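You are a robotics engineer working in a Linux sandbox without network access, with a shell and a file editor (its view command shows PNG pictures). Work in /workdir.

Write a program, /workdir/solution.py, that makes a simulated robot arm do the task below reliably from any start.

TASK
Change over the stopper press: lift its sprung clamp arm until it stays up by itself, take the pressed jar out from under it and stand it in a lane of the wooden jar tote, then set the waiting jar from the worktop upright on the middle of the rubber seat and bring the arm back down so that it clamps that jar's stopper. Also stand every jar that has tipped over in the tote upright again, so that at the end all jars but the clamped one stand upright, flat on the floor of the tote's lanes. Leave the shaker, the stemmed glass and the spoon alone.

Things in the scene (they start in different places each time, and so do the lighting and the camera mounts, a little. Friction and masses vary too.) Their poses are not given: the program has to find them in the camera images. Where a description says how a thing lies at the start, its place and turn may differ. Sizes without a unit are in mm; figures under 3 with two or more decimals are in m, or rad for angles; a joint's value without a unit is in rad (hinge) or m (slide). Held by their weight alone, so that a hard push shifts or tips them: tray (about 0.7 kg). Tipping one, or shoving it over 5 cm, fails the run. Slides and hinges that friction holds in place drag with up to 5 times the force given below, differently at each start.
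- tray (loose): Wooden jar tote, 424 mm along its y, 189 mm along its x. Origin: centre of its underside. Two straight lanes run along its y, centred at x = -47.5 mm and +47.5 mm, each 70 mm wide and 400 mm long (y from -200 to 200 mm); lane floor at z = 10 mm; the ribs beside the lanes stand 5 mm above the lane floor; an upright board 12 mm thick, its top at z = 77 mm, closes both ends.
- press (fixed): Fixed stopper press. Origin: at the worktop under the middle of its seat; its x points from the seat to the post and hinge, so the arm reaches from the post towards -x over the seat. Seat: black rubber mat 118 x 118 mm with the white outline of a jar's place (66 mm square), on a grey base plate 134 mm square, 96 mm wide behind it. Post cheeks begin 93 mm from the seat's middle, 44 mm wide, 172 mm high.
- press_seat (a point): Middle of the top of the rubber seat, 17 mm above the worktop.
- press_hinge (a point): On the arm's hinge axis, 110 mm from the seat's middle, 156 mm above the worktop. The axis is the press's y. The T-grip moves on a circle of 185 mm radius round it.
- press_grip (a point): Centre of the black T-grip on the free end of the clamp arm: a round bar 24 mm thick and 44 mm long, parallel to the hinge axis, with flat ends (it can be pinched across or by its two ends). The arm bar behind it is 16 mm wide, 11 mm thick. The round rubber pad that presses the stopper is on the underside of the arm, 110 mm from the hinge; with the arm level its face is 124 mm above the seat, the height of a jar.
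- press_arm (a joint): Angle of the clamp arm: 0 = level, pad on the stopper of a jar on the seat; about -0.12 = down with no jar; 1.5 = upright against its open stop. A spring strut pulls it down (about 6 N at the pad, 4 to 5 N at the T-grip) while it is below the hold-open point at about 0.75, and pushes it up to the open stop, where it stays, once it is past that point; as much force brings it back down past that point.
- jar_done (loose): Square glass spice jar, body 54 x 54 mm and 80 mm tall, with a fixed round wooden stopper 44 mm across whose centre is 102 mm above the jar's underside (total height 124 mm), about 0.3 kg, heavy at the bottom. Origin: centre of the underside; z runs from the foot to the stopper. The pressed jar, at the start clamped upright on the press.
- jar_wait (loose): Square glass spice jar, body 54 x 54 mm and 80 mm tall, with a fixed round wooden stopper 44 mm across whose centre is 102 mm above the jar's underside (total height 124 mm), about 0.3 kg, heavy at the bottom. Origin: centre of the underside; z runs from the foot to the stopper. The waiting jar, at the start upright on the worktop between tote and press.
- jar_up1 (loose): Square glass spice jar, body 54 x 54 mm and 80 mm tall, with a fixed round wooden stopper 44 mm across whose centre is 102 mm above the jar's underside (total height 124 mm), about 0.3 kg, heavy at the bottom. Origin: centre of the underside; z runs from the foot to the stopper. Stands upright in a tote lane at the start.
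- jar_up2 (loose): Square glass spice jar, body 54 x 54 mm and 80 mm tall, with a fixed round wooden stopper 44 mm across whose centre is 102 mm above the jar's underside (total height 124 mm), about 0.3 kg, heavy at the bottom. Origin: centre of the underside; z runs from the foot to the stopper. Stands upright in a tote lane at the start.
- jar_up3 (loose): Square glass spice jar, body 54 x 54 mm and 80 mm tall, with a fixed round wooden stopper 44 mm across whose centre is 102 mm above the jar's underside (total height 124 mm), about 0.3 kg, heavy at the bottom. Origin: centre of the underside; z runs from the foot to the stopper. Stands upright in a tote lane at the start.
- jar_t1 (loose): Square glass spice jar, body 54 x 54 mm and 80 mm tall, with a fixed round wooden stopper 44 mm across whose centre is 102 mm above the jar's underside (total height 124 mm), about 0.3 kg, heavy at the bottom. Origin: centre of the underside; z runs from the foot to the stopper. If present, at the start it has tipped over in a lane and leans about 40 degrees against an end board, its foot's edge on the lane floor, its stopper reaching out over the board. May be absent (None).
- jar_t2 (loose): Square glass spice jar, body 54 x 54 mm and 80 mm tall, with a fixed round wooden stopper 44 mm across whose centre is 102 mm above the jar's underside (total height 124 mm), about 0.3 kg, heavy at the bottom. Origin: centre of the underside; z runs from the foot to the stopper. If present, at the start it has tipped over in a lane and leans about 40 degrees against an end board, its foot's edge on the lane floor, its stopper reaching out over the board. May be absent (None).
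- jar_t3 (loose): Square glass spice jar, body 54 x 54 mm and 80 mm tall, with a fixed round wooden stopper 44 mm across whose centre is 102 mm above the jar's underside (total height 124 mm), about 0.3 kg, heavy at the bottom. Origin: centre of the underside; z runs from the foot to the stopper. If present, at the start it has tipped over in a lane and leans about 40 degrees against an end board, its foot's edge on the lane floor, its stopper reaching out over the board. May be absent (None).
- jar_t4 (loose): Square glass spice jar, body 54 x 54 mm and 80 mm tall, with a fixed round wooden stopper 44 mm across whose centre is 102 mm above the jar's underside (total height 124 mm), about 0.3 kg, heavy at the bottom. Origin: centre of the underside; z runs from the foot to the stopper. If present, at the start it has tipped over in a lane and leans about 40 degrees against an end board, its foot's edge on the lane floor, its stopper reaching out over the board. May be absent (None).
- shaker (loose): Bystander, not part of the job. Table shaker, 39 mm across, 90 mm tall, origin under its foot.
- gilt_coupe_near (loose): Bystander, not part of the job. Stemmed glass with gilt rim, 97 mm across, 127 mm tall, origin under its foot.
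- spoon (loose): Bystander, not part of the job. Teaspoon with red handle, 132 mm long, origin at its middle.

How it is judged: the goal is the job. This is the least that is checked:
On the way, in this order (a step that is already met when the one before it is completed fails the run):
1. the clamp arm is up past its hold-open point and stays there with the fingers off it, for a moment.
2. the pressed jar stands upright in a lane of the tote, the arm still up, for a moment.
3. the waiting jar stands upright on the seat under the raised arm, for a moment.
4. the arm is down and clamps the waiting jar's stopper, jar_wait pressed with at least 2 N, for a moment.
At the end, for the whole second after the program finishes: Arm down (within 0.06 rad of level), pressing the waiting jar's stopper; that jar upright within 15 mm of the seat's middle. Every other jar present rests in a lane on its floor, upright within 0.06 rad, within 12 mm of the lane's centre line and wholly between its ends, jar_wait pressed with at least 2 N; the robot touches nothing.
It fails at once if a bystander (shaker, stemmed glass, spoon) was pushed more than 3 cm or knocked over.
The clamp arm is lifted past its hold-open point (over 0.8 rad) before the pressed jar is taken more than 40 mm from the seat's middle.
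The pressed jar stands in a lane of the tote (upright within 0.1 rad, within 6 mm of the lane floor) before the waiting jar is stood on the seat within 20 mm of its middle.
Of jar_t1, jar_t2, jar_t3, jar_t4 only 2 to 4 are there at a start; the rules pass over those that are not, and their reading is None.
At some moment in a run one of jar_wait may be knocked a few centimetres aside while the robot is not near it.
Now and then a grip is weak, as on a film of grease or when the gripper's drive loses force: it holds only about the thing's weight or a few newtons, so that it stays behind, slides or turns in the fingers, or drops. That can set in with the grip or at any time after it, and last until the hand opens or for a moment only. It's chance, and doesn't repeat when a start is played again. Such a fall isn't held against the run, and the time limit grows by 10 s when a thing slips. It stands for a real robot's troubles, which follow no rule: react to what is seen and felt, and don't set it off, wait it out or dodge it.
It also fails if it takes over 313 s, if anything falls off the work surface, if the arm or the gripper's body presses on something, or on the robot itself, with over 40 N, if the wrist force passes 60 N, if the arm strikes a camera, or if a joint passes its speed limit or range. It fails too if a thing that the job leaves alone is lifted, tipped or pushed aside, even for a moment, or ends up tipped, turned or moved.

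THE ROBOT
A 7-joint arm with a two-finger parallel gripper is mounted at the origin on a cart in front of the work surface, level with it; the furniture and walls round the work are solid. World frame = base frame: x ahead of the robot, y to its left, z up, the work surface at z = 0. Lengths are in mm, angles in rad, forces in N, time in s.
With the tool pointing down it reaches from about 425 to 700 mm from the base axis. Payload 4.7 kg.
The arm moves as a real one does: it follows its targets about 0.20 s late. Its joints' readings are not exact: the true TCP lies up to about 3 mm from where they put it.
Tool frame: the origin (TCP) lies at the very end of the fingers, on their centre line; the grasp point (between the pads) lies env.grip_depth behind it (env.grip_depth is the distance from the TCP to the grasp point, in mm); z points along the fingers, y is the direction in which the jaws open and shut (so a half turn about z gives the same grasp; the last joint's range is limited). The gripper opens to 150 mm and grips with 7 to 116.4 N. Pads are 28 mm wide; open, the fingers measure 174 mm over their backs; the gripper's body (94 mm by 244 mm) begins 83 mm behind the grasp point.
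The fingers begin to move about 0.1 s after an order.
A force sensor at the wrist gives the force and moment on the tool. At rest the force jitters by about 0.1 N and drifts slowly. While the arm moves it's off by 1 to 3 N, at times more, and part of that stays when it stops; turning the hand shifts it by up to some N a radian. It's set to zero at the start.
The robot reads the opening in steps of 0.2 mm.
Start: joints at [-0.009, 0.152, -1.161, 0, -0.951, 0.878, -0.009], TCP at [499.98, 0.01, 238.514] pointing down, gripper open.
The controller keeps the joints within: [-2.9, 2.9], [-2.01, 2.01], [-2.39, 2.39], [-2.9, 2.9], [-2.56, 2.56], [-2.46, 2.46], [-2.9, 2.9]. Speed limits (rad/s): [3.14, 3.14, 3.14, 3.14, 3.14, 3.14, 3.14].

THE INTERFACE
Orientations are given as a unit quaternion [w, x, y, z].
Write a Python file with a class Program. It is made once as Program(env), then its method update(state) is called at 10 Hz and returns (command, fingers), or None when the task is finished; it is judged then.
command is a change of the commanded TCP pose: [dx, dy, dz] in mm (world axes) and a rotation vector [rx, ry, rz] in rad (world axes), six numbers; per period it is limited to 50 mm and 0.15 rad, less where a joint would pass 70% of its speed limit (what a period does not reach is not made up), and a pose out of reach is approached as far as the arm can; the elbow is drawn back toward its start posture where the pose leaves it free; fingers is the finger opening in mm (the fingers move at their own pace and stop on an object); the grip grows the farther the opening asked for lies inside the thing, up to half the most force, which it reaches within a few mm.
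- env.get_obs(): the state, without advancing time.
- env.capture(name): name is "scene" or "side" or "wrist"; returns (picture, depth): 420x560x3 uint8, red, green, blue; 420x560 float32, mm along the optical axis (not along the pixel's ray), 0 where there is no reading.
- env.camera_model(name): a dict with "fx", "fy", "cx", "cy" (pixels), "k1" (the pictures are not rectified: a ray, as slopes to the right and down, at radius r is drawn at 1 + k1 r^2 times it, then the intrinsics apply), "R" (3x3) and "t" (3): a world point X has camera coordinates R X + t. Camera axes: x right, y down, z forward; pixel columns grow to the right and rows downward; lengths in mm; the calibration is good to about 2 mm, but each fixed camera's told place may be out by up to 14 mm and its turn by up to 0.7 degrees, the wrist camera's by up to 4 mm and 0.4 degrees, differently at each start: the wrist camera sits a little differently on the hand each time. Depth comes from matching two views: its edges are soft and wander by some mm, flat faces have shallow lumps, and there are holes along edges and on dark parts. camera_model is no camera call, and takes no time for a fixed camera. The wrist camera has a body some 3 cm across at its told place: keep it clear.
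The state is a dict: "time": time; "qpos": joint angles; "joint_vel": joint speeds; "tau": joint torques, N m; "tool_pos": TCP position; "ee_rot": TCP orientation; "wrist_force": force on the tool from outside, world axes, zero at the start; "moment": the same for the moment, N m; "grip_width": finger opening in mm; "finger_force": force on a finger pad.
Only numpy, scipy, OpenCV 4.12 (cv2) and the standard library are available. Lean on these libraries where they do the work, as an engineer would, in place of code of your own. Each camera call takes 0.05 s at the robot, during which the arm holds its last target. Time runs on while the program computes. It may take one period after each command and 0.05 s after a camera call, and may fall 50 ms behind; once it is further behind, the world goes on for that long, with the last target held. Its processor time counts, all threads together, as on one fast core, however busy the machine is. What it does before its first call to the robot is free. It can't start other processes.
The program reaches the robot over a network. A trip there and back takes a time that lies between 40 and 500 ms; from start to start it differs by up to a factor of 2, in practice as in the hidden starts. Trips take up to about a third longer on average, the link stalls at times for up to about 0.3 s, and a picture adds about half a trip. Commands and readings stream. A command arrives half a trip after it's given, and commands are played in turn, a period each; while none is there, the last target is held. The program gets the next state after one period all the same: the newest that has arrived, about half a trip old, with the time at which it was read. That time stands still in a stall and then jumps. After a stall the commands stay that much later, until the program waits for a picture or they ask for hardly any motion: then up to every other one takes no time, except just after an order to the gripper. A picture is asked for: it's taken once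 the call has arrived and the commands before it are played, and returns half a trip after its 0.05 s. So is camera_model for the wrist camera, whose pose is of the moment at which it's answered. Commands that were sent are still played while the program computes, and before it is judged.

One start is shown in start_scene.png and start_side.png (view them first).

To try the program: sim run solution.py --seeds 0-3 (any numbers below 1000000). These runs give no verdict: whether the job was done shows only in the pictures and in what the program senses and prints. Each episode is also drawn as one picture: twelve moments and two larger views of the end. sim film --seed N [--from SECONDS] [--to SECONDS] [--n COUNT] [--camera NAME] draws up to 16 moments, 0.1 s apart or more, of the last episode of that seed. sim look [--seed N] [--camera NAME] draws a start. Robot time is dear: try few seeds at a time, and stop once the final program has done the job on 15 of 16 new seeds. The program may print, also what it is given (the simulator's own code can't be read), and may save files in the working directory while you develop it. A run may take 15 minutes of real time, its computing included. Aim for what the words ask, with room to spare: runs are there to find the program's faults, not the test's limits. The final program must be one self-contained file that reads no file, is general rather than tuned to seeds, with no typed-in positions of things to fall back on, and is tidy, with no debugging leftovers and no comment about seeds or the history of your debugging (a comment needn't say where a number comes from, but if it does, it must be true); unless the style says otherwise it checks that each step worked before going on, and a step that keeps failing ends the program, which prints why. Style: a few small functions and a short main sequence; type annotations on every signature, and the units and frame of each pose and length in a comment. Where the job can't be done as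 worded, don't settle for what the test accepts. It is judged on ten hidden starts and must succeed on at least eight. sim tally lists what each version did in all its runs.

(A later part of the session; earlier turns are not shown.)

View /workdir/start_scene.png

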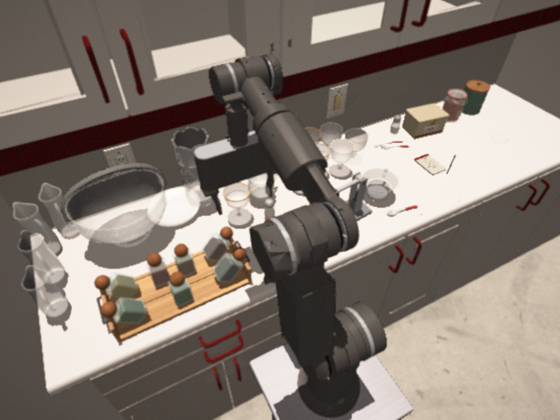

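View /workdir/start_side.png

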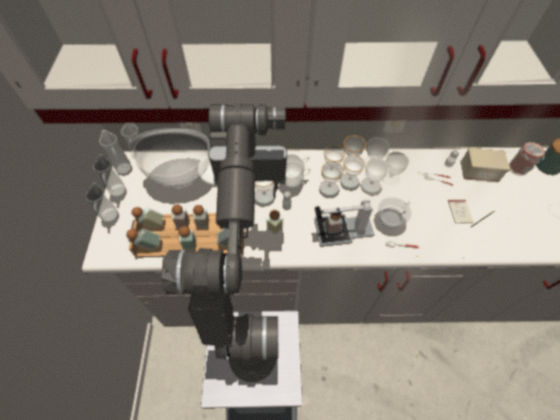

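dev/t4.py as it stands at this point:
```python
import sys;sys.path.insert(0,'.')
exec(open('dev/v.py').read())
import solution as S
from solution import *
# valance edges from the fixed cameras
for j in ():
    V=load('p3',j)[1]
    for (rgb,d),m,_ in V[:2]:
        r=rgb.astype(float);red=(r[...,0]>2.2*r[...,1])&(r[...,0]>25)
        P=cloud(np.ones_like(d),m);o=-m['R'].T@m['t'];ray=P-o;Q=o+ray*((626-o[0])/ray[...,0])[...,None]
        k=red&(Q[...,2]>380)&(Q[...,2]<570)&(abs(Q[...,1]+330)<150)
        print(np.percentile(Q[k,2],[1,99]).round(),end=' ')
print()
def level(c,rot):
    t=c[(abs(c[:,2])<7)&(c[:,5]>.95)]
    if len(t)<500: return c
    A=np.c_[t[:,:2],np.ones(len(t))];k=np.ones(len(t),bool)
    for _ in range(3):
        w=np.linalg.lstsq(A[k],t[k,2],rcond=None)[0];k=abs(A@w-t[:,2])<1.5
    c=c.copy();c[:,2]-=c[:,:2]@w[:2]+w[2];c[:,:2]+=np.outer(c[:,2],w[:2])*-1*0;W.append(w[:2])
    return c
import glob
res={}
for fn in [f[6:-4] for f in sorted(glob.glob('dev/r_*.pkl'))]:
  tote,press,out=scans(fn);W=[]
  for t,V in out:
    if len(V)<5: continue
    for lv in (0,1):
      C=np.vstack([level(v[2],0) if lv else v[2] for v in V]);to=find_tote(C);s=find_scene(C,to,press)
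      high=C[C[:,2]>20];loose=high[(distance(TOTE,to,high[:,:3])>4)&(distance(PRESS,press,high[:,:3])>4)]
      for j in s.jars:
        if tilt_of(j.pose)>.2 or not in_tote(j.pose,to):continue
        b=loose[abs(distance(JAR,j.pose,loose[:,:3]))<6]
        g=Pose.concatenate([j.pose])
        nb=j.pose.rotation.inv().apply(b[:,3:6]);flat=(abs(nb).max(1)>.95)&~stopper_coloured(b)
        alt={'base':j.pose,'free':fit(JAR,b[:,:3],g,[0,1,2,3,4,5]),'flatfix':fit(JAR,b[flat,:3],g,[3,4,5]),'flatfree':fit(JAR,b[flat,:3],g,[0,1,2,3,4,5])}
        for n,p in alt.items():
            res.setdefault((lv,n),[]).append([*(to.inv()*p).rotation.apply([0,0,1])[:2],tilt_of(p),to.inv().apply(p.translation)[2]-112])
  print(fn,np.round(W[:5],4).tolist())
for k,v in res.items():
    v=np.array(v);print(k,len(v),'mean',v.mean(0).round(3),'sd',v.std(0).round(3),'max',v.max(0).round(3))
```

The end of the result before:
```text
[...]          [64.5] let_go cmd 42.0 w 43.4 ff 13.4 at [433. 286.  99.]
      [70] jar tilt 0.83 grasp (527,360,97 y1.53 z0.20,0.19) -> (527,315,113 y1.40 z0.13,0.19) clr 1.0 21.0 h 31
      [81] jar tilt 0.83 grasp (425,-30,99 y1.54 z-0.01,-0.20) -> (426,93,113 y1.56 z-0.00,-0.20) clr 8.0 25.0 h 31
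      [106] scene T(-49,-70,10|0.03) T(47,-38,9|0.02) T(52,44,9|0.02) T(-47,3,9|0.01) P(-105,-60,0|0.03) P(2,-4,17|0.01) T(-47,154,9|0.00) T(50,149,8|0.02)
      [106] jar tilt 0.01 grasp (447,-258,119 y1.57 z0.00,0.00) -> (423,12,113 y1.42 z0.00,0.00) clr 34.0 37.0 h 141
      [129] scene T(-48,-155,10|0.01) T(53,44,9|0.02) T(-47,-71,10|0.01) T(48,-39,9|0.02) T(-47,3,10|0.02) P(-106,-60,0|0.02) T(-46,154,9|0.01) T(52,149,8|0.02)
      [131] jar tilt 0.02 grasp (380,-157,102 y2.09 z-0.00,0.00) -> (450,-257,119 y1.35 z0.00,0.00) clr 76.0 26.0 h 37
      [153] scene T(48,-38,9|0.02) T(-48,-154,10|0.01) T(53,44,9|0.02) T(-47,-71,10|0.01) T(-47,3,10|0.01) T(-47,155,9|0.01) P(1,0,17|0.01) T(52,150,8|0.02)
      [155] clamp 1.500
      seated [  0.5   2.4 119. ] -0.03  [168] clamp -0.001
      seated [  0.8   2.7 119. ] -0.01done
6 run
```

```bash
cd /workdir; cat > dev/pk.py <<'E'
import sys
exec(open('dev/v.py').read())
for fn in sys.argv[1:]:
    R=[r for r in rec(fn) if r[0]=='st'];F=np.array([r[1]['wrist_force'] for r in R]);t=np.array([r[1]['time'] for r in R])
    from scipy.ndimage import median_filter
    d=np.linalg.norm(F-median_filter(F,(9,1)),axis=1);n=np.linalg.norm(F,axis=1)
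    print(fn,'spikes',[(round(t[i],1),round(d[i])) for i in np.where(d>9)[0]],'max',t[n.argmax()].round(1),n.max().round())
E
python3 dev/pk.py 216980908 216981403 216981413 216981101 217115576 217163749; python3 -c "
exec(open('dev/v.py').read())
trace(216981413,15.5,18);print();trace(217163749,20,26,2);print();trace(216981413,22,32,3);print();trace(217163749,60,67,2)"
```

```text
216980908 spikes [] max 23.7 18.0
216981403 spikes [(np.float64(171.8), 12)] max 121.7 29.0
216981413 spikes [(np.float64(16.4), 22)] max 16.4 22.0
216981101 spikes [] max 68.5 21.0
217115576 spikes [] max 24.6 17.0
217163749 spikes [(np.float64(25.4), 9), (np.float64(149.0), 9)] max 24.8 21.0
15.6 [475.1 107.3 228.2] [465.6 180.  228.9] F [1.4 0.3 3.9] cmd 4.0 w 3.9 ff 0.0
15.7 [478.6  83.2 228.2] [467.7 164.1 228.8] F [0.2 1.3 2.5] cmd 4.0 w 3.9 ff 0.0
15.8 [482.4  57.5 228.3] [470.1 148.1 229. ] F [1.6 2.3 1.3] cmd 4.0 w 3.9 ff 0.0
15.9 [486.3  30.6 228.3] [473.6 126.1 229.1] F [1.7 2.4 1.4] cmd 4.0 w 3.9 ff 0.0
16.0 [490.4   3.  228.4] [476.8 105.1 229.3] F [0.3 1.3 2.1] cmd 4.0 w 3.9 ff 0.0
16.1 [494.5 -25.1 228.5] [479.7  86.3 229.4] F [0.2 0.  3.4] cmd 4.0 w 3.9 ff 0.0
16.1 [498.6 -53.2 228.5] [479.7  86.3 229.4] F [0.2 0.  3.4] cmd 4.0 w 3.9 ff 0.0
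16.3 [502.7 -80.9 228.6] [486.6  27.8 229.1] F [0.9 2.2 0.9] cmd 4.0 w 3.9 ff 0.0
16.4 [501.9 -76.9 228.6] [487.7   1.1 228.8] F [  1.8 -22.    1.2] cmd 4.0 w 3.9 ff 0.0
16.5 [499.9 -65.5 228.6] [489.   -1.5 228.8] F [ 1.7 -3.   1.8] cmd 4.0 w 3.9 ff 0.0
16.6 [496.9 -49.1 228.7] [492.6 -22.3 229.1] F [1.4 2.3 1.9] cmd 4.0 w 3.9 ff 0.0
16.7 [493.5 -30.8 228.7] [495.4 -43.9 230.3] F [2.6 1.1 2.3] cmd 4.0 w 3.9 ff 0.0
16.8 [490.5 -14.4 228.7] [495.8 -76.6 229.2] F [ 1.  -0.2  2.8] cmd 4.0 w 3.9 ff 0.0
16.9 [488.5  -3.  228.8] [496.4 -78.1 229.5] F [ 0.5 -1.9  4.5] cmd 4.0 w 3.9 ff 0.0
17.0 [487.7   1.1 228.8] [497.9 -68.1 229.4] F [ 0.9 -2.3  3. ] cmd 4.0 w 3.9 ff 0.0
17.1 [487.7   1.1 228.8] [499.6 -53.3 229.2] F [ 2.  -0.1  2.2] cmd 66.0 w 3.9 ff 0.0
17.2 [487.7   1.1 228.8] [497.6 -36.9 228.5] F [1.8 0.1 2.8] cmd 66.0 w 3.9 ff 0.0
17.3 [487.7   1.1 228.8] [494.4 -19.2 227.6] F [1.5 0.9 2.2] cmd 66.0 w 3.9 ff 0.0
17.4 [487.7   1.1 228.8] [492.2  -6.2 227. ] F [1.6 1.7 1.9] cmd 66.0 w 3.9 ff 0.0
17.7 [487.7   1.1 228.8] [487.2   1.5 226.9] F [1.4 0.6 2.6] cmd 66.0 w 59.6 ff 0.0
17.8 [487.7   1.1 228.8] [486.8   1.3 227. ] F [1.2 0.4 2.6] cmd 66.0 w 65.3 ff 0.0
17.9 [487.7   1.1 228.8] [487.    1.2 227.5] F [1.1 0.4 2.8] cmd 66.0 w 65.9 ff 0.0

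20.1 [ 450.8 -196.8  209.8] [ 488.8 -263.6  225.9] F [-0.4 -5.5  2.2] cmd 66.0 w 35.0 ff 0.0
20.2 [ 441.2 -182.   205.9] [ 475.7 -239.8  220.4] F [-0.1 -3.4  3.7] cmd 66.0 w 64.4 ff 0.0
20.4 [ 441.2 -182.   201.6] [ 456.9 -203.2  212.2] F [-0.9 -3.2  3. ] cmd 66.0 w 65.9 ff 0.0
20.6 [ 441.2 -182.   189.7] [ 444.6 -185.7  207.1] F [-1.4 -2.6  2.9] cmd 66.0 w 65.9 ff 0.0
20.9 [ 441.2 -182.   173.4] [ 439.3 -184.   201.7] F [-2.1 -3.4  3.3] cmd 66.0 w 65.9 ff 0.0
21.1 [ 441.2 -182.   157.2] [ 437.8 -183.6  190.4] F [-0.5 -2.9  3.2] cmd 66.0 w 65.9 ff 0.0
21.2 [ 441.2 -182.   145.3] [ 439.3 -184.2  176.1] F [-1.9 -2.8  2.7] cmd 66.0 w 65.9 ff 0.0
21.4 [ 441.2 -182.   140.9] [ 440.  -184.5  161.5] F [-1.5 -2.3  3.3] cmd 66.0 w 65.9 ff 0.0
21.8 [ 441.2 -182.   140.9] [ 439.9 -184.5  143.3] F [-1.9 -2.8  2.7] cmd 66.0 w 65.9 ff 0.0
22.0 [ 441.2 -182.   140.9] [ 439.9 -184.9  141.3] F [-1.4 -3.   2.3] cmd 66.0 w 65.9 ff 0.0
22.2 [ 441.2 -182.   140.9] [ 439.8 -185.   141. ] F [-1.3 -2.9  2.7] cmd 43.3 w 65.9 ff 0.0
22.4 [ 441.2 -182.   140.9] [ 439.8 -185.   140.8] F [-1.5 -3.   2.8] cmd 43.3 w 58.5 ff 0.0
22.7 [ 441.2 -182.   140.9] [ 442.  -185.9  140.8] F [-0.1 -3.   1.8] cmd 43.3 w 44.0 ff 28.8
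22.9 [ 441.3 -182.2  143.8] [ 442.  -185.9  140.9] F [ 0.1 -3.7 -0.2] cmd 43.3 w 44.0 ff 28.7
23.1 [ 441.3 -182.9  152.3] [ 441.9 -185.9  141. ] F [ 2.1 -4.6  1.5] cmd 43.3 w 44.0 ff 28.6
23.3 [ 441.6 -184.9  165.8] [ 441.8 -186.   141. ] F [ 3.8 -1.6 -1. ] cmd 43.3 w 44.0 ff 28.3
23.5 [ 442.  -189.   183.5] [ 441.8 -186.4  146.2] F [ 5.6 -2.9 -4.8] cmd 43.3 w 44.0 ff 26.8
23.7 [ 442.8 -196.   204.1] [ 441.9 -187.5  156.9] F [ 7.3 -1.7 -6. ] cmd 43.3 w 43.8 ff 26.2
23.9 [ 444.  -206.4  226. ] [ 442.1 -189.9  171.2] F [ 6.7  1.1 -4.7] cmd 43.3 w 43.8 ff 26.2
24.1 [ 445.6 -220.1  247.5] [ 442.6 -194.9  190.4] F [ 7.3  3.2 -3.5] cmd 43.3 w 43.8 ff 26.2
24.3 [ 447.5 -236.4  267.1] [ 443.5 -202.8  211.1] F [ 6.2  5.5 -2. ] cmd 43.3 w 43.8 ff 26.2
24.5 [ 449.5 -254.   283.7] [ 444.8 -214.3  232.7] F [ 4.6 10.4  3.2] cmd 43.3 w 43.8 ff 26.2
24.7 [ 451.4 -271.2  296.8] [ 446.4 -227.2  251. ] F [ 2.6 14.8  9.8] cmd 43.3 w 43.8 ff 26.1
24.9 [ 450.1 -259.7  285.3] [ 448.7 -247.6  273.3] F [ 3.4 12.  13.5] cmd 43.3 w 43.8 ff 25.8
25.1 [ 448.  -241.1  266.7] [ 450.9 -266.2  289.3] F [4.6 2.6 9.7] cmd 43.3 w 43.8 ff 25.8
25.3 [ 447.6 -238.   263.5] [ 450.9 -265.8  288.9] F [ 2.  -0.2 16.2] cmd 66.0 w 43.8 ff 25.9
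25.5 [ 447.6 -238.   263.5] [ 449.1 -249.7  274.1] F [ 0.4  4.2 14. ] cmd 66.0 w 43.8 ff 25.7
25.9 [ 447.6 -238.   263.5] [ 441.8 -243.7  263. ] F [-2.2 -4.1  3.3] cmd 66.0 w 65.9 ff 0.0

22.1 [ 485.6 -179.1  163.5] [ 487.  -178.   195.5] F [0.8 0.3 2.5] cmd 66.0 w 65.9 ff 0.0
22.4 [ 485.6 -179.1  143.8] [ 486.  -178.   170.8] F [1.5 0.1 3.8] cmd 66.0 w 65.9 ff 0.0
22.6 [ 485.6 -179.1  139.4] [ 486.1 -178.1  149.3] F [1.9 0.4 1.7] cmd 66.0 w 65.9 ff 0.0
23.0 [ 485.6 -179.1  139.4] [ 486.1 -178.8  139.8] F [1.5 0.3 2.7] cmd 43.3 w 65.9 ff 0.0
23.4 [ 485.6 -179.1  139.4] [ 486.1 -178.8  139.4] F [1.3 0.4 2.8] cmd 43.3 w 49.7 ff 0.0
23.7 [ 485.6 -179.1  140.2] [ 486.2 -178.8  139.4] F [1.6 0.4 2.7] cmd 43.3 w 44.0 ff 29.1
24.0 [ 485.7 -179.9  150.8] [ 486.2 -178.8  139.4] F [2.  2.  2.5] cmd 43.3 w 44.0 ff 29.0
24.4 [ 486.4 -183.5  172.8] [ 486.2 -179.2  143.8] F [ 2.1  4.2 -3.6] cmd 43.3 w 44.0 ff 26.2
24.6 [ 488.  -192.8  202.7] [ 486.4 -181.3  161.8] F [ 3.8  4.3 -3.9] cmd 43.3 w 44.0 ff 26.8
24.9 [ 490.9 -209.5  235.6] [ 487.3 -187.1  185.9] F [ 5.7  7.9 -3.1] cmd 43.3 w 44.0 ff 27.3
25.2 [ 495.  -232.9  265.9] [ 489.3 -200.   218.2] F [ 2.6 11.  -1.8] cmd 43.3 w 44.0 ff 27.9
25.6 [ 499.5 -259.   289.6] [ 492.7 -221.2  251.4] F [-0.3 13.2  5.4] cmd 43.3 w 44.0 ff 28.2
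25.8 [ 503.7 -282.7  305.2] [ 497.1 -248.5  280. ] F [2.1 5.5 4. ] cmd 43.3 w 44.0 ff 27.7
26.1 [ 506.5 -299.1  313.5] [ 501.4 -275.4  300. ] F [2.9 1.4 1.4] cmd 43.3 w 44.0 ff 27.9
26.4 [ 507.5 -304.9  316.1] [ 504.7 -296.   311.1] F [1.3 0.3 0.8] cmd 43.3 w 44.0 ff 28.5
26.8 [ 507.5 -304.9  316.1] [ 506.4 -306.5  315.7] F [ 1.8 -1.5  0.2] cmd 43.3 w 44.0 ff 28.5
27.1 [ 508.2 -308.5  317.5] [ 506.3 -305.6  315.3] F [-0.9 -3.6 -1.9] cmd 43.3 w 44.0 ff 28.6
27.4 [ 509.9 -318.2  321. ] [ 506.6 -306.9  315.9] F [-2.3 -2.6 -2.6] cmd 43.3 w 44.0 ff 29.3
27.7 [ 512.1 -330.8  324.8] [ 507.9 -314.9  319. ] F [-4.3 -2.4 -2.1] cmd 43.3 w 44.0 ff 30.2
28.0 [ 514.1 -342.2  327.4] [ 509.7 -326.3  322.7] F [-3.5 -3.2 -3.1] cmd 43.3 w 44.0 ff 30.2
28.3 [ 515.1 -348.4  328.6] [ 511.5 -337.8  325.7] F [-5.2 -2.2 -3. ] cmd 43.3 w 44.0 ff 30.2
28.7 [ 515.2 -348.8  328.7] [ 512.7 -345.5  327.4] F [-4.7 -2.7 -5.7] cmd 43.3 w 44.0 ff 30.4
29.0 [ 515.2 -348.8  328.7] [ 512.8 -346.3  327.5] F [-4.9 -2.9 -5.6] cmd 66.0 w 44.0 ff 30.4
29.4 [ 515.2 -348.8  328.7] [ 521.7 -343.9  331.5] F [ 2.2 -0.1  2.3] cmd 66.0 w 65.9 ff 0.0
29.7 [ 515.2 -348.8  328.7] [ 519.7 -346.6  330.7] F [1.7 0.1 3.6] cmd 66.0 w 65.9 ff 0.0
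30.0 [ 515.2 -348.8  328.7] [ 516.2 -349.   329.4] F [ 1.4 -0.3  3. ] cmd 66.0 w 65.9 ff 0.0
30.3 [ 512.5 -333.1  320.7] [ 515.6 -349.1  329. ] F [ 1.5 -0.2  2.9] cmd 66.0 w 65.9 ff 0.0
30.6 [ 506.5 -299.   303.4] [ 509.8 -344.7  320.7] F [ 0.4 -3.6  1.6] cmd 66.0 w 65.9 ff 0.0
30.9 [ 502.2 -274.5  291. ] [ 508.8 -309.1  307.2] F [2.4 0.1 3. ] cmd 66.0 w 65.9 ff 0.0
31.2 [ 503.4 -271.8  286.6] [ 505.7 -277.4  293.9] F [-0.1  0.7  3.3] cmd 4.0 w 65.9 ff 0.0
31.5 [ 510.5 -268.   270.3] [ 500.7 -271.3  286.2] F [0.2 0.1 2.6] cmd 4.0 w 29.6 ff 0.0
31.8 [ 520.  -262.9  248.7] [ 499.8 -269.1  268.3] F [2.2 1.2 1. ] cmd 4.0 w 4.2 ff 0.0

60.1 [432.5 359.7  92.1] [432.7 360.2  92.3] F [-1.1 -2.8  2.9] cmd 43.5 w 57.2 ff 0.0
60.4 [432.5 359.7  92.1] [432.6 360.2  92.2] F [-1.5 -2.7  3. ] cmd 43.5 w 43.6 ff 4.0
60.6 [432.5 357.5  92.8] [432.6 360.2  92.2] F [-1.6 -2.7  3. ] cmd 43.5 w 43.6 ff 4.1
60.8 [432.6 351.3  94.8] [432.6 360.2  92.2] F [-1.5 -2.7  2.9] cmd 43.5 w 43.6 ff 4.1
61.0 [432.6 341.8  98. ] [432.8 360.3  90.8] F [-1.4 -1.3  3.9] cmd 43.5 w 43.6 ff 4.1
61.2 [432.7 329.8 100.7] [433.4 354.9  92.4] F [-1.5 -3.1  3.2] cmd 43.5 w 43.6 ff 4.1
61.4 [432.9 316.7 102. ] [433.3 343.5  97.3] F [-1.2 -2.5  2.4] cmd 43.5 w 43.6 ff 4.1
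61.6 [433.  304.4 101.7] [433.1 332.3 100.5] F [-1.9 -2.2  3.1] cmd 43.5 w 43.6 ff 4.1
61.8 [433.  294.4 100.5] [433.  318.2 102.6] F [-0.9 -1.6  6.2] cmd 43.5 w 43.6 ff 4.1
62.0 [433.1 288.   99.1] [432.4 306.3 102.8] F [-1.5 -2.3  6.6] cmd 43.5 w 43.6 ff 4.1
62.2 [433.1 285.8  98.6] [432.  293.  101.4] F [-1.6 -3.6  5. ] cmd 43.5 w 43.6 ff 4.1
62.4 [433.1 285.8  98.6] [434.7 284.6  99.3] F [-1.2 -3.6  2.6] cmd 42.0 w 43.6 ff 4.1
62.6 [433.1 285.8  98.6] [434.3 284.8  99.3] F [-1.4 -2.5  4.2] cmd 42.0 w 42.9 ff 32.0
63.0 [433.1 285.8  98.6] [434.3 284.8  98.9] F [-0.7 -3.4  3.9] cmd 42.0 w 43.1 ff 20.4
63.1 [433.1 285.8  98.6] [433.9 285.3  98.9] F [-0.9 -3.3  4.7] cmd 66.0 w 43.1 ff 20.3
63.4 [433.1 285.8  98.6] [433.1 285.7  98.5] F [-1.7 -2.6  2.3] cmd 66.0 w 51.9 ff 0.0
63.7 [433.1 285.8  98.6] [432.9 285.7  98.5] F [-1.4 -2.8  2.7] cmd 66.0 w 65.9 ff 0.0
63.9 [433.1 285.8  98.6] [433.  285.7  98.5] F [-1.3 -2.6  2.8] cmd 42.0 w 65.9 ff 0.0
64.1 [433.1 285.8  98.6] [432.9 285.7  98.5] F [-1.5 -2.7  2.6] cmd 42.0 w 60.0 ff 0.0
64.5 [433.1 285.8  98.6] [433.2 285.8  98.5] F [-1.2 -2.5  3.1] cmd 42.0 w 43.1 ff 18.1
64.6 [433.1 285.8  98.6] [433.2 285.8  98.5] F [-1.2 -2.6  3. ] cmd 66.0 w 43.4 ff 13.4
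64.8 [433.1 285.8  98.6] [433.5 286.   98.6] F [-1.2 -2.6  2.9] cmd 66.0 w 52.1 ff 0.0
65.2 [433.1 285.8  98.6] [433.5 286.1  98.6] F [-1.4 -2.7  2.9] cmd 66.0 w 65.9 ff 0.0
65.4 [433.1 285.8  98.6] [433.5 286.   98.6] F [-1.5 -2.9  2.5] cmd 42.0 w 65.9 ff 0.0
65.6 [433.1 285.8  98.6] [433.4 286.   98.6] F [-1.5 -2.8  2.8] cmd 42.0 w 60.0 ff 0.0
65.9 [433.1 285.8  98.6] [433.4 286.   98.6] F [-1.9 -2.8  3. ] cmd 42.0 w 42.9 ff 35.5
66.1 [433.1 285.8 109.5] [433.4 286.   98.6] F [-1.7 -2.9  2.9] cmd 42.0 w 42.9 ff 35.5
66.3 [433.1 285.8 120.4] [433.3 286.   98.6] F [-1.4 -2.7  2.7] cmd 42.0 w 42.9 ff 35.5
66.7 [433.1 285.8 120.4] [432.8 285.6 113.9] F [-0.8 -2.2  0.4] cmd 42.0 w 42.9 ff 35.5
66.9 [433.1 285.8 120.4] [433.1 285.8 119.4] F [-1.4 -2.5 -0.4] cmd 42.0 w 42.9 ff 35.5
```

```bash
cd /workdir; python3 -c "
exec(open('dev/v.py').read())
trace(216981403,118.5,123.5,2);print();trace(216981101,66,69.5,2);print();trace(216981403,169,172.5,2)
for fn in (216981413,216981101):
  Q=np.array([r[1]['qpos'] for r in rec(fn) if r[0]=='st']);print(Q.min(0).round(2),Q.max(0).round(2))
  print([r[1]['qpos'].round(2) for r in rec(fn) if r[0]=='st' and r[1]['tool_pos'][2]>327][:1])"
```

```text
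118.5 [423.1  59.6 232.6] [437.  -27.7 234.2] F [ 5.  -2.9 -2. ] cmd 42.0 w 42.9 ff 35.5
118.7 [421.8  69.5 232.6] [430.4  21.1 234.2] F [ 4.8 -4.8 -1. ] cmd 42.0 w 42.9 ff 35.5
118.9 [421.8  69.5 225.1] [425.   55.1 234.1] F [ 2.9 -1.7 -0.2] cmd 42.0 w 42.9 ff 35.5
119.1 [421.8  69.5 204.5] [422.6  68.2 233.4] F [ 3.1 -2.9 -0.3] cmd 42.0 w 42.9 ff 35.5
119.3 [421.8  69.5 176.4] [421.1  69.7 226.9] F [ 3.4 -3.4 -0.1] cmd 42.0 w 42.9 ff 35.5
119.5 [421.8  69.5 148.4] [419.8  69.5 210. ] F [ 2.4 -5.   0.8] cmd 42.0 w 42.9 ff 35.5
119.7 [421.8  69.5 127.8] [421.1  69.7 184.8] F [ 4.7 -2.7 -1.9] cmd 42.0 w 42.9 ff 35.5
119.9 [421.8  69.5 120.3] [421.4  69.8 159.1] F [ 3.9 -2.8 -0.7] cmd 42.0 w 42.9 ff 35.5
120.1 [421.8  69.5 119.3] [421.7  69.8 135.6] F [ 3.8 -3.4 -0.3] cmd 42.0 w 42.9 ff 35.5
120.3 [421.8  69.5 116.3] [421.9  69.8 123.2] F [ 3.8 -3.7 -1.9] cmd 42.0 w 42.9 ff 35.5
120.5 [421.8  69.5 112.1] [422.3  69.9 120.5] F [ 3.3 -4.2 -0.9] cmd 42.0 w 42.9 ff 35.5
120.7 [421.8  69.5 107.5] [422.2  69.9 117.5] F [ 3.4 -3.8 -1.2] cmd 42.0 w 42.9 ff 35.5
120.9 [421.8  69.5 103.3] [422.1  69.9 113.5] F [ 3.  -3.7 -0.7] cmd 42.0 w 42.9 ff 35.5
121.1 [421.8  69.5 100.3] [422.1  69.9 108.9] F [ 2.8 -3.9 -0.6] cmd 42.0 w 42.9 ff 35.5
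121.3 [421.8  69.5  99.3] [422.1  70.  104.8] F [ 3.4 -2.9  3.8] cmd 42.0 w 42.9 ff 35.5
121.5 [422.1  69.9 103.4] [422.2  70.  104.7] F [ 0.1 -4.5 21.7] cmd 42.0 w 42.9 ff 35.6
121.7 [422.2  70.  104.8] [422.2  70.  104.6] F [-1.4 -4.8 28.1] cmd 66.0 w 42.9 ff 35.6
121.9 [422.2  70.  104.8] [422.2  70.  104.6] F [-1.6 -4.7 28.1] cmd 66.0 w 42.9 ff 35.6
122.3 [422.2  70.  104.8] [421.8  70.3 102.4] F [ 3.5 -3.2  0.9] cmd 66.0 w 65.9 ff 0.0
122.5 [422.2  70.  104.8] [421.5  70.2 102.7] F [ 2.4 -3.8  1.7] cmd 66.0 w 65.9 ff 0.0
122.7 [422.2  70.  116.1] [421.7  70.2 103.3] F [ 3.9 -3.4  2.5] cmd 66.0 w 65.9 ff 0.0
122.9 [422.2  70.  141.6] [422.1  70.3 104.7] F [ 3.1 -3.8  2.2] cmd 66.0 w 65.9 ff 0.0
123.1 [422.2  70.  162. ] [422.   70.3 115.7] F [ 3.6 -5.1  2.6] cmd 66.0 w 65.9 ff 0.0
123.3 [422.1  70.8 165.5] [423.   70.4 138.4] F [ 4.1 -4.9  2.1] cmd 4.0 w 65.9 ff 0.0
123.5 [421.6  77.7 169.1] [423.2  70.5 158.3] F [ 3.9 -5.4  3. ] cmd 4.0 w 65.9 ff 0.0

66.0 [424.1 192.4 121.4] [418.7 166.9 120.7] F [-2.9 -1.1  0. ] cmd 42.0 w 42.9 ff 35.5
66.2 [427.4 205.9 121.8] [419.2 168.2 123.6] F [-3.3 -1.4  0.9] cmd 42.0 w 42.9 ff 35.6
66.4 [427.4 205.9 121.6] [425.3 188.7 122.7] F [-2.4 -2.3 -1. ] cmd 42.0 w 42.9 ff 35.4
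66.6 [427.4 205.9 121.3] [428.5 207.3 122.1] F [-1.9 -0.9  0.2] cmd 42.0 w 42.9 ff 35.5
66.8 [427.4 205.9 119.3] [427.8 206.7 121.6] F [-2.9 -1.2 -0. ] cmd 42.0 w 42.9 ff 35.1
67.0 [427.4 205.9 115.7] [428.  206.8 121.4] F [-3.  -1.2  0.5] cmd 42.0 w 42.9 ff 35.5
67.2 [427.4 205.9 111.1] [428.5 207.  120.9] F [-3.1 -1.3  0.2] cmd 42.0 w 42.9 ff 35.5
67.4 [427.4 205.9 106.5] [429.8 207.7 118.7] F [-2.6 -0.5  0.5] cmd 42.0 w 42.9 ff 35.5
67.6 [427.4 205.9 102.9] [428.2 206.4 112.1] F [-3.  -1.1 -0.1] cmd 42.0 w 42.9 ff 35.5
67.8 [427.4 205.9 100.9] [428.2 206.1 106.8] F [-2.2 -0.8  0.2] cmd 42.0 w 42.9 ff 35.5
68.0 [427.6 205.9 101.7] [428.3 206.  104.9] F [-3.8 -1.6 10.9] cmd 42.0 w 42.9 ff 35.6
68.2 [428.3 206.  104.9] [428.3 206.  104.8] F [-5.8 -2.5 19.8] cmd 42.0 w 42.9 ff 35.6
68.4 [428.3 206.  104.9] [428.3 206.  104.8] F [-5.7 -2.5 19.8] cmd 66.0 w 42.9 ff 35.6
68.6 [428.3 206.  104.9] [428.7 206.1 102.5] F [-2.9 -1.3  0.6] cmd 66.0 w 54.8 ff 0.0
68.9 [428.3 206.  104.9] [428.  205.9 103.2] F [-2.9 -0.9  3.1] cmd 66.0 w 65.9 ff 0.0
69.1 [428.3 206.  104.9] [428.4 206.  103.8] F [-2.9 -1.   3.2] cmd 66.0 w 65.9 ff 0.0
69.3 [428.3 206.  107.8] [428.8 206.2 104.6] F [-2.8 -1.2  2.9] cmd 66.0 w 65.9 ff 0.0
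69.5 [428.3 206.  128.2] [428.8 206.2 104.8] F [-2.8 -1.2  2.9] cmd 66.0 w 65.9 ff 0.0

169.0 [ 470.2 -145.8  144.4] [ 470.3 -145.5  145.1] F [-1.3  0.   1.3] cmd 43.3 w 44.0 ff 27.3
169.2 [ 470.2 -145.8  144.4] [ 470.3 -145.5  144.4] F [-1.1 -0.3  1. ] cmd 66.0 w 44.0 ff 27.3
169.4 [ 470.2 -145.8  144.4] [ 470.3 -145.5  144.4] F [-1.6 -0.4  1.1] cmd 66.0 w 44.0 ff 27.3
169.7 [ 470.2 -145.8  144.4] [ 476.8 -147.9  145.4] F [ 2.6 -4.5  3.4] cmd 66.0 w 65.7 ff 0.0
169.9 [ 470.2 -145.8  144.4] [ 471.4 -146.2  145. ] F [ 2.8 -3.2  1.7] cmd 66.0 w 65.9 ff 0.0
170.1 [ 470.2 -145.8  153.9] [ 470.5 -146.   144.7] F [ 3.2 -3.9  2.8] cmd 66.0 w 65.9 ff 0.0
170.3 [ 470.2 -145.8  177. ] [ 469.9 -145.8  144.5] F [ 3.  -3.6  2.8] cmd 66.0 w 65.9 ff 0.0
170.5 [ 470.2 -145.8  200.1] [ 465.6 -144.   147.9] F [ 2.4 -2.1  1.1] cmd 66.0 w 65.9 ff 0.0
170.7 [ 470.2 -145.8  209.7] [ 469.6 -145.3  172.3] F [ 4.8 -2.3  2. ] cmd 66.0 w 65.9 ff 0.0
170.9 [ 474.1 -159.9  212. ] [ 470.6 -145.6  196.3] F [ 3.2 -2.8  2. ] cmd 4.0 w 65.9 ff 0.0
171.1 [ 483.6 -193.8  217.7] [ 471.  -145.7  207.2] F [ 3.6 -2.9  2.8] cmd 4.0 w 58.5 ff 0.0
171.3 [ 493.1 -227.7  223.4] [ 470.3 -156.6  210.7] F [ 0.7 -1.3  2.4] cmd 4.0 w 16.9 ff 0.0
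171.5 [ 497.  -241.8  225.8] [ 479.9 -187.2  216.6] F [ 3.8 -3.3  1.8] cmd 4.0 w 4.2 ff 0.0
171.8 [ 497.  -241.8  225.8] [ 488.8 -242.2  226.6] F [ -3.3 -13.8   1. ] cmd 4.0 w 3.9 ff 0.0
172.1 [ 497.  -241.8  225.8] [ 495.9 -239.9  226.3] F [ 2.  -2.9  2.1] cmd 4.0 w 3.9 ff 0.0
172.2 [ 497.4 -239.6  225.9] [ 497.4 -239.6  225.9] F [ 2.  -3.9  2.5] cmd 4.0 w 3.9 ff 0.0
[-0.85 -0.25 -1.75 -0.9  -1.04  0.49 -2.3 ] [ 0.8   0.52 -0.97  0.14 -0.73  0.87  0.66]
[array([-0.04,  0.05, -1.44, -0.84, -0.85,  0.62, -1.78])]
[-0.85 -0.25 -1.76 -0.9  -1.04  0.4  -2.51] [ 0.71  0.46 -1.03  0.44 -0.61  0.91  0.69]
[array([-0.21, -0.05, -1.51, -0.8 , -0.89,  0.6 , -1.8 ])]
```

```bash
cd /workdir; cat > dev/sd.py <<'E'
import sys,glob
exec(open('dev/v.py').read())
for f in sorted(glob.glob('dev/r_*.pkl')):
    R=[r for r in rec(f[6:-4]) if r[0]=='st'];o=[]
    for i in range(30,len(R)-6):
        if R[i-1][3]==42 and R[i][3]==66 and R[i][1]['finger_force']>30:
            j=i
            while R[j][3]!=43.5 and R[j-1][3]!=66 or j>i-3: j-=1
            zc=min(r[2][2,3] for r in R[i-12:i+1]);ff=[r[1]['finger_force'] for r in R[j+12:i]]
            o.append(f"{R[i][1]['time']:.0f}s dz {R[i][1]['tool_pos'][2]-zc:.1f} Fz {max(r[1]['wrist_force'][2] for r in R[i-5:i+3]):.0f} ff {min(ff):.0f}")
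    print(f[6:-4],' | '.join(o))
E
python3 dev/sd.py; sim film --seed 13 --from 112 --to 123 --n 12 --camera wrist; python3 -c "
exec(open('dev/v.py').read())
trace(216981101,60.5,66,2);print();trace(216981403,112.5,118.5,2)"
```

```text
216980908 44s dz 0.3 Fz 0 ff 36 | 56s dz 0.3 Fz -1 ff 36 | 80s dz 0.9 Fz 7 ff 36 | 102s dz 0.4 Fz 4 ff 36
216981101 46s dz 0.2 Fz -0 ff 35 | 56s dz 0.2 Fz 1 ff 36 | 68s dz 4.2 Fz 20 ff 17 | 80s dz 0.1 Fz 1 ff 36 | 105s dz 1.1 Fz 7 ff 36 | 130s dz 0.8 Fz 6 ff 36
216981403 46s dz 0.3 Fz -2 ff 36 | 57s dz 0.3 Fz -1 ff 36 | 69s dz 0.6 Fz 4 ff 35 | 80s dz 1.1 Fz 4 ff 36 | 122s dz 5.3 Fz 28 ff 32 | 144s dz 0.4 Fz 6 ff 36
216981413 59s dz 0.2 Fz 1 ff 36 | 70s dz 0.2 Fz 1 ff 36 | 82s dz 0.8 Fz 5 ff 35 | 93s dz 0.1 Fz 1 ff 36 | 116s dz 0.2 Fz 2 ff 36 | 138s dz 1.3 Fz 7 ff 36
217115576 44s dz 0.2 Fz 0 ff 36 | 55s dz 0.2 Fz 0 ff 35 | 78s dz 0.5 Fz 3 ff 36 | 101s dz 0.4 Fz 6 ff 36
217163749 70s dz 0.3 Fz 0 ff 36 | 81s dz 0.3 Fz 0 ff 35 | 93s dz 0.6 Fz 5 ff 35 | 116s dz 0.9 Fz 6 ff 36 | 140s dz 0.7 Fz 6 ff 36
picture: /workdir/pics/part_2_13.png
60.6 [414.6  90.6 105.5] [414.4  90.7 147.7] F [-2.4 -1.   3.2] cmd 66.0 w 65.9 ff 0.0
60.8 [414.6  90.6  94.5] [415.1  90.8 129.2] F [-2.7 -0.9  3.5] cmd 66.0 w 65.9 ff 0.0
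61.0 [414.6  90.6  93. ] [415.2  90.8 110.7] F [-2.3  0.6  2. ] cmd 66.0 w 65.9 ff 0.0
61.4 [414.6  90.6  93. ] [415.5  90.8  94.1] F [-3.  -0.9  2.3] cmd 66.0 w 65.9 ff 0.0
61.5 [414.6  90.6  93. ] [415.6  90.8  93.4] F [-2.8 -1.1  2.9] cmd 66.0 w 65.9 ff 0.0
61.8 [414.6  90.6  93. ] [415.6  90.9  93.2] F [-2.8 -1.   2.9] cmd 43.5 w 65.9 ff 0.0
62.0 [414.6  90.6  93. ] [415.7  90.9  93.1] F [-2.7 -0.9  2.8] cmd 43.5 w 54.1 ff 0.0
62.3 [414.6  90.6  93. ] [415.7  90.8  93. ] F [-3.1 -1.4  3.4] cmd 43.5 w 43.6 ff 4.0
62.5 [414.7  92.8  93.8] [416.   90.9  92.9] F [-3.1 -1.5  3.1] cmd 43.5 w 43.6 ff 4.1
62.7 [414.9  99.2  96.1] [415.9  90.9  92.9] F [-2.8 -1.2  2.5] cmd 43.5 w 43.6 ff 4.1
62.9 [415.4 109.   99.6] [415.3  92.1  93.1] F [-1.8 -2.2  3.5] cmd 43.5 w 43.6 ff 4.1
63.1 [415.9 121.4 102.6] [413.   98.6  93.4] F [-2.2 -1.4  3.5] cmd 43.5 w 43.6 ff 4.1
63.3 [416.4 134.9 104.2] [414.8 109.3  98.3] F [-2.9 -0.8  2. ] cmd 43.5 w 43.6 ff 4.1
63.5 [417.  147.6 103.9] [415.9 121.6 102.1] F [-2.5 -1.7  2.6] cmd 43.5 w 43.6 ff 4.1
63.7 [417.4 158.  102.7] [417.1 133.9 104. ] F [-4.4 -1.3  4.2] cmd 43.5 w 43.6 ff 4.1
63.9 [417.7 164.6 101.3] [418.3 147.4 104.4] F [-4.4 -1.1  6. ] cmd 43.5 w 43.6 ff 4.1
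64.1 [417.8 166.9 100.8] [418.9 159.7 103.3] F [-2.6  0.2  5.2] cmd 43.5 w 43.6 ff 4.1
64.3 [417.8 166.9 100.8] [419.7 168.2 101.6] F [-2.3 -1.5  4. ] cmd 42.0 w 43.6 ff 4.1
64.5 [417.8 166.9 100.8] [419.2 168.  101. ] F [-2.3 -1.3  4.2] cmd 42.0 w 42.9 ff 33.0
64.8 [417.8 166.9 100.8] [418.9 167.9 101. ] F [-1.9 -1.1  4.4] cmd 42.0 w 42.9 ff 35.5
65.0 [417.8 166.9 110.8] [418.8 167.9 101. ] F [-1.9 -1.   4.5] cmd 42.0 w 42.9 ff 35.5
65.2 [417.8 166.9 120.8] [418.1 167.2 101.3] F [-2.6 -1.8  0.6] cmd 42.0 w 42.9 ff 35.5
65.5 [417.8 166.9 120.8] [418.7 166.9 116.1] F [-3.8 -1.   0.4] cmd 42.0 w 42.9 ff 35.5
65.7 [417.8 166.9 120.8] [418.6 166.8 119.8] F [-2.4 -1.4  0.5] cmd 42.0 w 42.9 ff 35.5
65.9 [421.1 180.4 121.1] [418.6 166.8 120.5] F [-3.  -0.9  0.2] cmd 42.0 w 42.9 ff 35.5

112.5 [ 470.8 -228.8  180.2] [ 496.9 -242.8  225.7] F [ 2.3 -3.6  2.6] cmd 66.0 w 10.1 ff 0.0
112.7 [ 462.2 -224.   165. ] [ 495.2 -241.6  218.8] F [ 3.7 -6.   5.7] cmd 66.0 w 49.5 ff 0.0
113.0 [ 462.2 -224.   159.4] [ 474.4 -229.4  183.7] F [ 3.8 -2.2  1.5] cmd 66.0 w 65.9 ff 0.0
113.1 [ 462.2 -224.   144.9] [ 466.  -222.8  168.5] F [ 3.6 -2.7  2.7] cmd 66.0 w 65.9 ff 0.0
113.3 [ 462.2 -224.   126.9] [ 463.7 -218.6  160.3] F [ 4.  -2.3  2.5] cmd 66.0 w 65.9 ff 0.0
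113.5 [ 462.2 -224.   112.3] [ 462.4 -221.1  145. ] F [ 3.8 -4.1  2.6] cmd 66.0 w 65.9 ff 0.0
113.7 [ 462.2 -224.   106.7] [ 462.3 -222.7  130. ] F [ 3.  -4.3  2.1] cmd 66.0 w 65.9 ff 0.0
114.1 [ 462.2 -224.   106.7] [ 462.3 -223.5  109.7] F [ 3.6 -3.7  2.4] cmd 66.0 w 65.9 ff 0.0
114.3 [ 462.2 -224.   106.7] [ 462.6 -223.7  107.4] F [ 3.2 -3.5  2.4] cmd 66.0 w 65.9 ff 0.0
114.5 [ 462.2 -224.   106.7] [ 462.6 -223.7  107. ] F [ 3.6 -3.7  2.3] cmd 42.0 w 65.9 ff 0.0
114.7 [ 462.2 -224.   106.7] [ 462.6 -223.7  106.9] F [ 3.5 -3.5  2.5] cmd 42.0 w 58.5 ff 0.0
115.0 [ 462.2 -224.   106.7] [ 462.7 -223.7  106.9] F [ 3.8 -3.3  2.5] cmd 42.0 w 42.9 ff 35.5
115.2 [ 462.2 -224.   113.9] [ 462.7 -223.7  106.9] F [ 3.7 -3.4  2.4] cmd 42.0 w 42.9 ff 35.5
115.4 [ 462.2 -224.   133.9] [ 462.7 -223.7  106.9] F [ 3.8 -3.4  2.5] cmd 42.0 w 42.9 ff 35.5
115.6 [ 462.2 -224.   162.1] [ 462.5 -223.6  107.1] F [ 3.9 -3.7 -2.4] cmd 42.0 w 42.9 ff 35.5
115.8 [ 462.2 -224.   192. ] [ 461.6 -223.2  128. ] F [ 3.3 -4.5 -2. ] cmd 42.0 w 42.9 ff 35.5
116.0 [ 462.2 -224.   216.8] [ 462.8 -223.8  156.6] F [ 2.8 -3.1 -2.2] cmd 42.0 w 42.9 ff 35.5
116.2 [ 462.2 -224.   230.8] [ 463.2 -224.   188.8] F [ 4.1 -4.2 -1.2] cmd 42.0 w 42.9 ff 35.5
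116.4 [ 462.2 -224.   232.6] [ 463.1 -223.9  211.9] F [ 3.5 -5.1 -1. ] cmd 42.0 w 42.9 ff 35.5
116.7 [ 462.2 -224.   232.6] [ 462.6 -223.7  232.4] F [ 2.8 -3.8 -0.9] cmd 42.0 w 42.9 ff 35.5
116.8 [ 462.2 -224.   232.6] [ 462.4 -223.6  233.1] F [ 3.3 -3.4 -0.7] cmd 42.0 w 42.9 ff 35.5
117.1 [ 461.9 -221.5  232.6] [ 462.5 -223.6  233.8] F [ 3.2 -3.8 -0.7] cmd 42.0 w 42.9 ff 35.2
117.3 [ 459.2 -202.   232.6] [ 462.4 -223.6  233. ] F [ 3.4 -3.8 -1. ] cmd 42.0 w 42.9 ff 35.5
117.5 [ 454.2 -165.7  232.6] [ 461.9 -223.4  232.7] F [ 3.5 -4.  -1.2] cmd 42.0 w 42.9 ff 35.5
117.7 [ 447.5 -117.4  232.6] [ 458.6 -214.5  233.9] F [ 2.6 -5.1 -0.9] cmd 42.0 w 42.9 ff 35.5
117.9 [440.1 -63.7 232.6] [ 456.5 -174.4  233.4] F [ 2.4 -2.1  0.3] cmd 42.0 w 42.9 ff 35.5
118.1 [433.  -11.9 232.6] [ 450.7 -129.8  233.8] F [ 5.9 -3.6 -2. ] cmd 42.0 w 42.9 ff 35.5
118.3 [427.   31.2 232.6] [444.1 -79.9 234.1] F [ 3.8 -4.3 -0.8] cmd 42.0 w 42.9 ff 35.5
```

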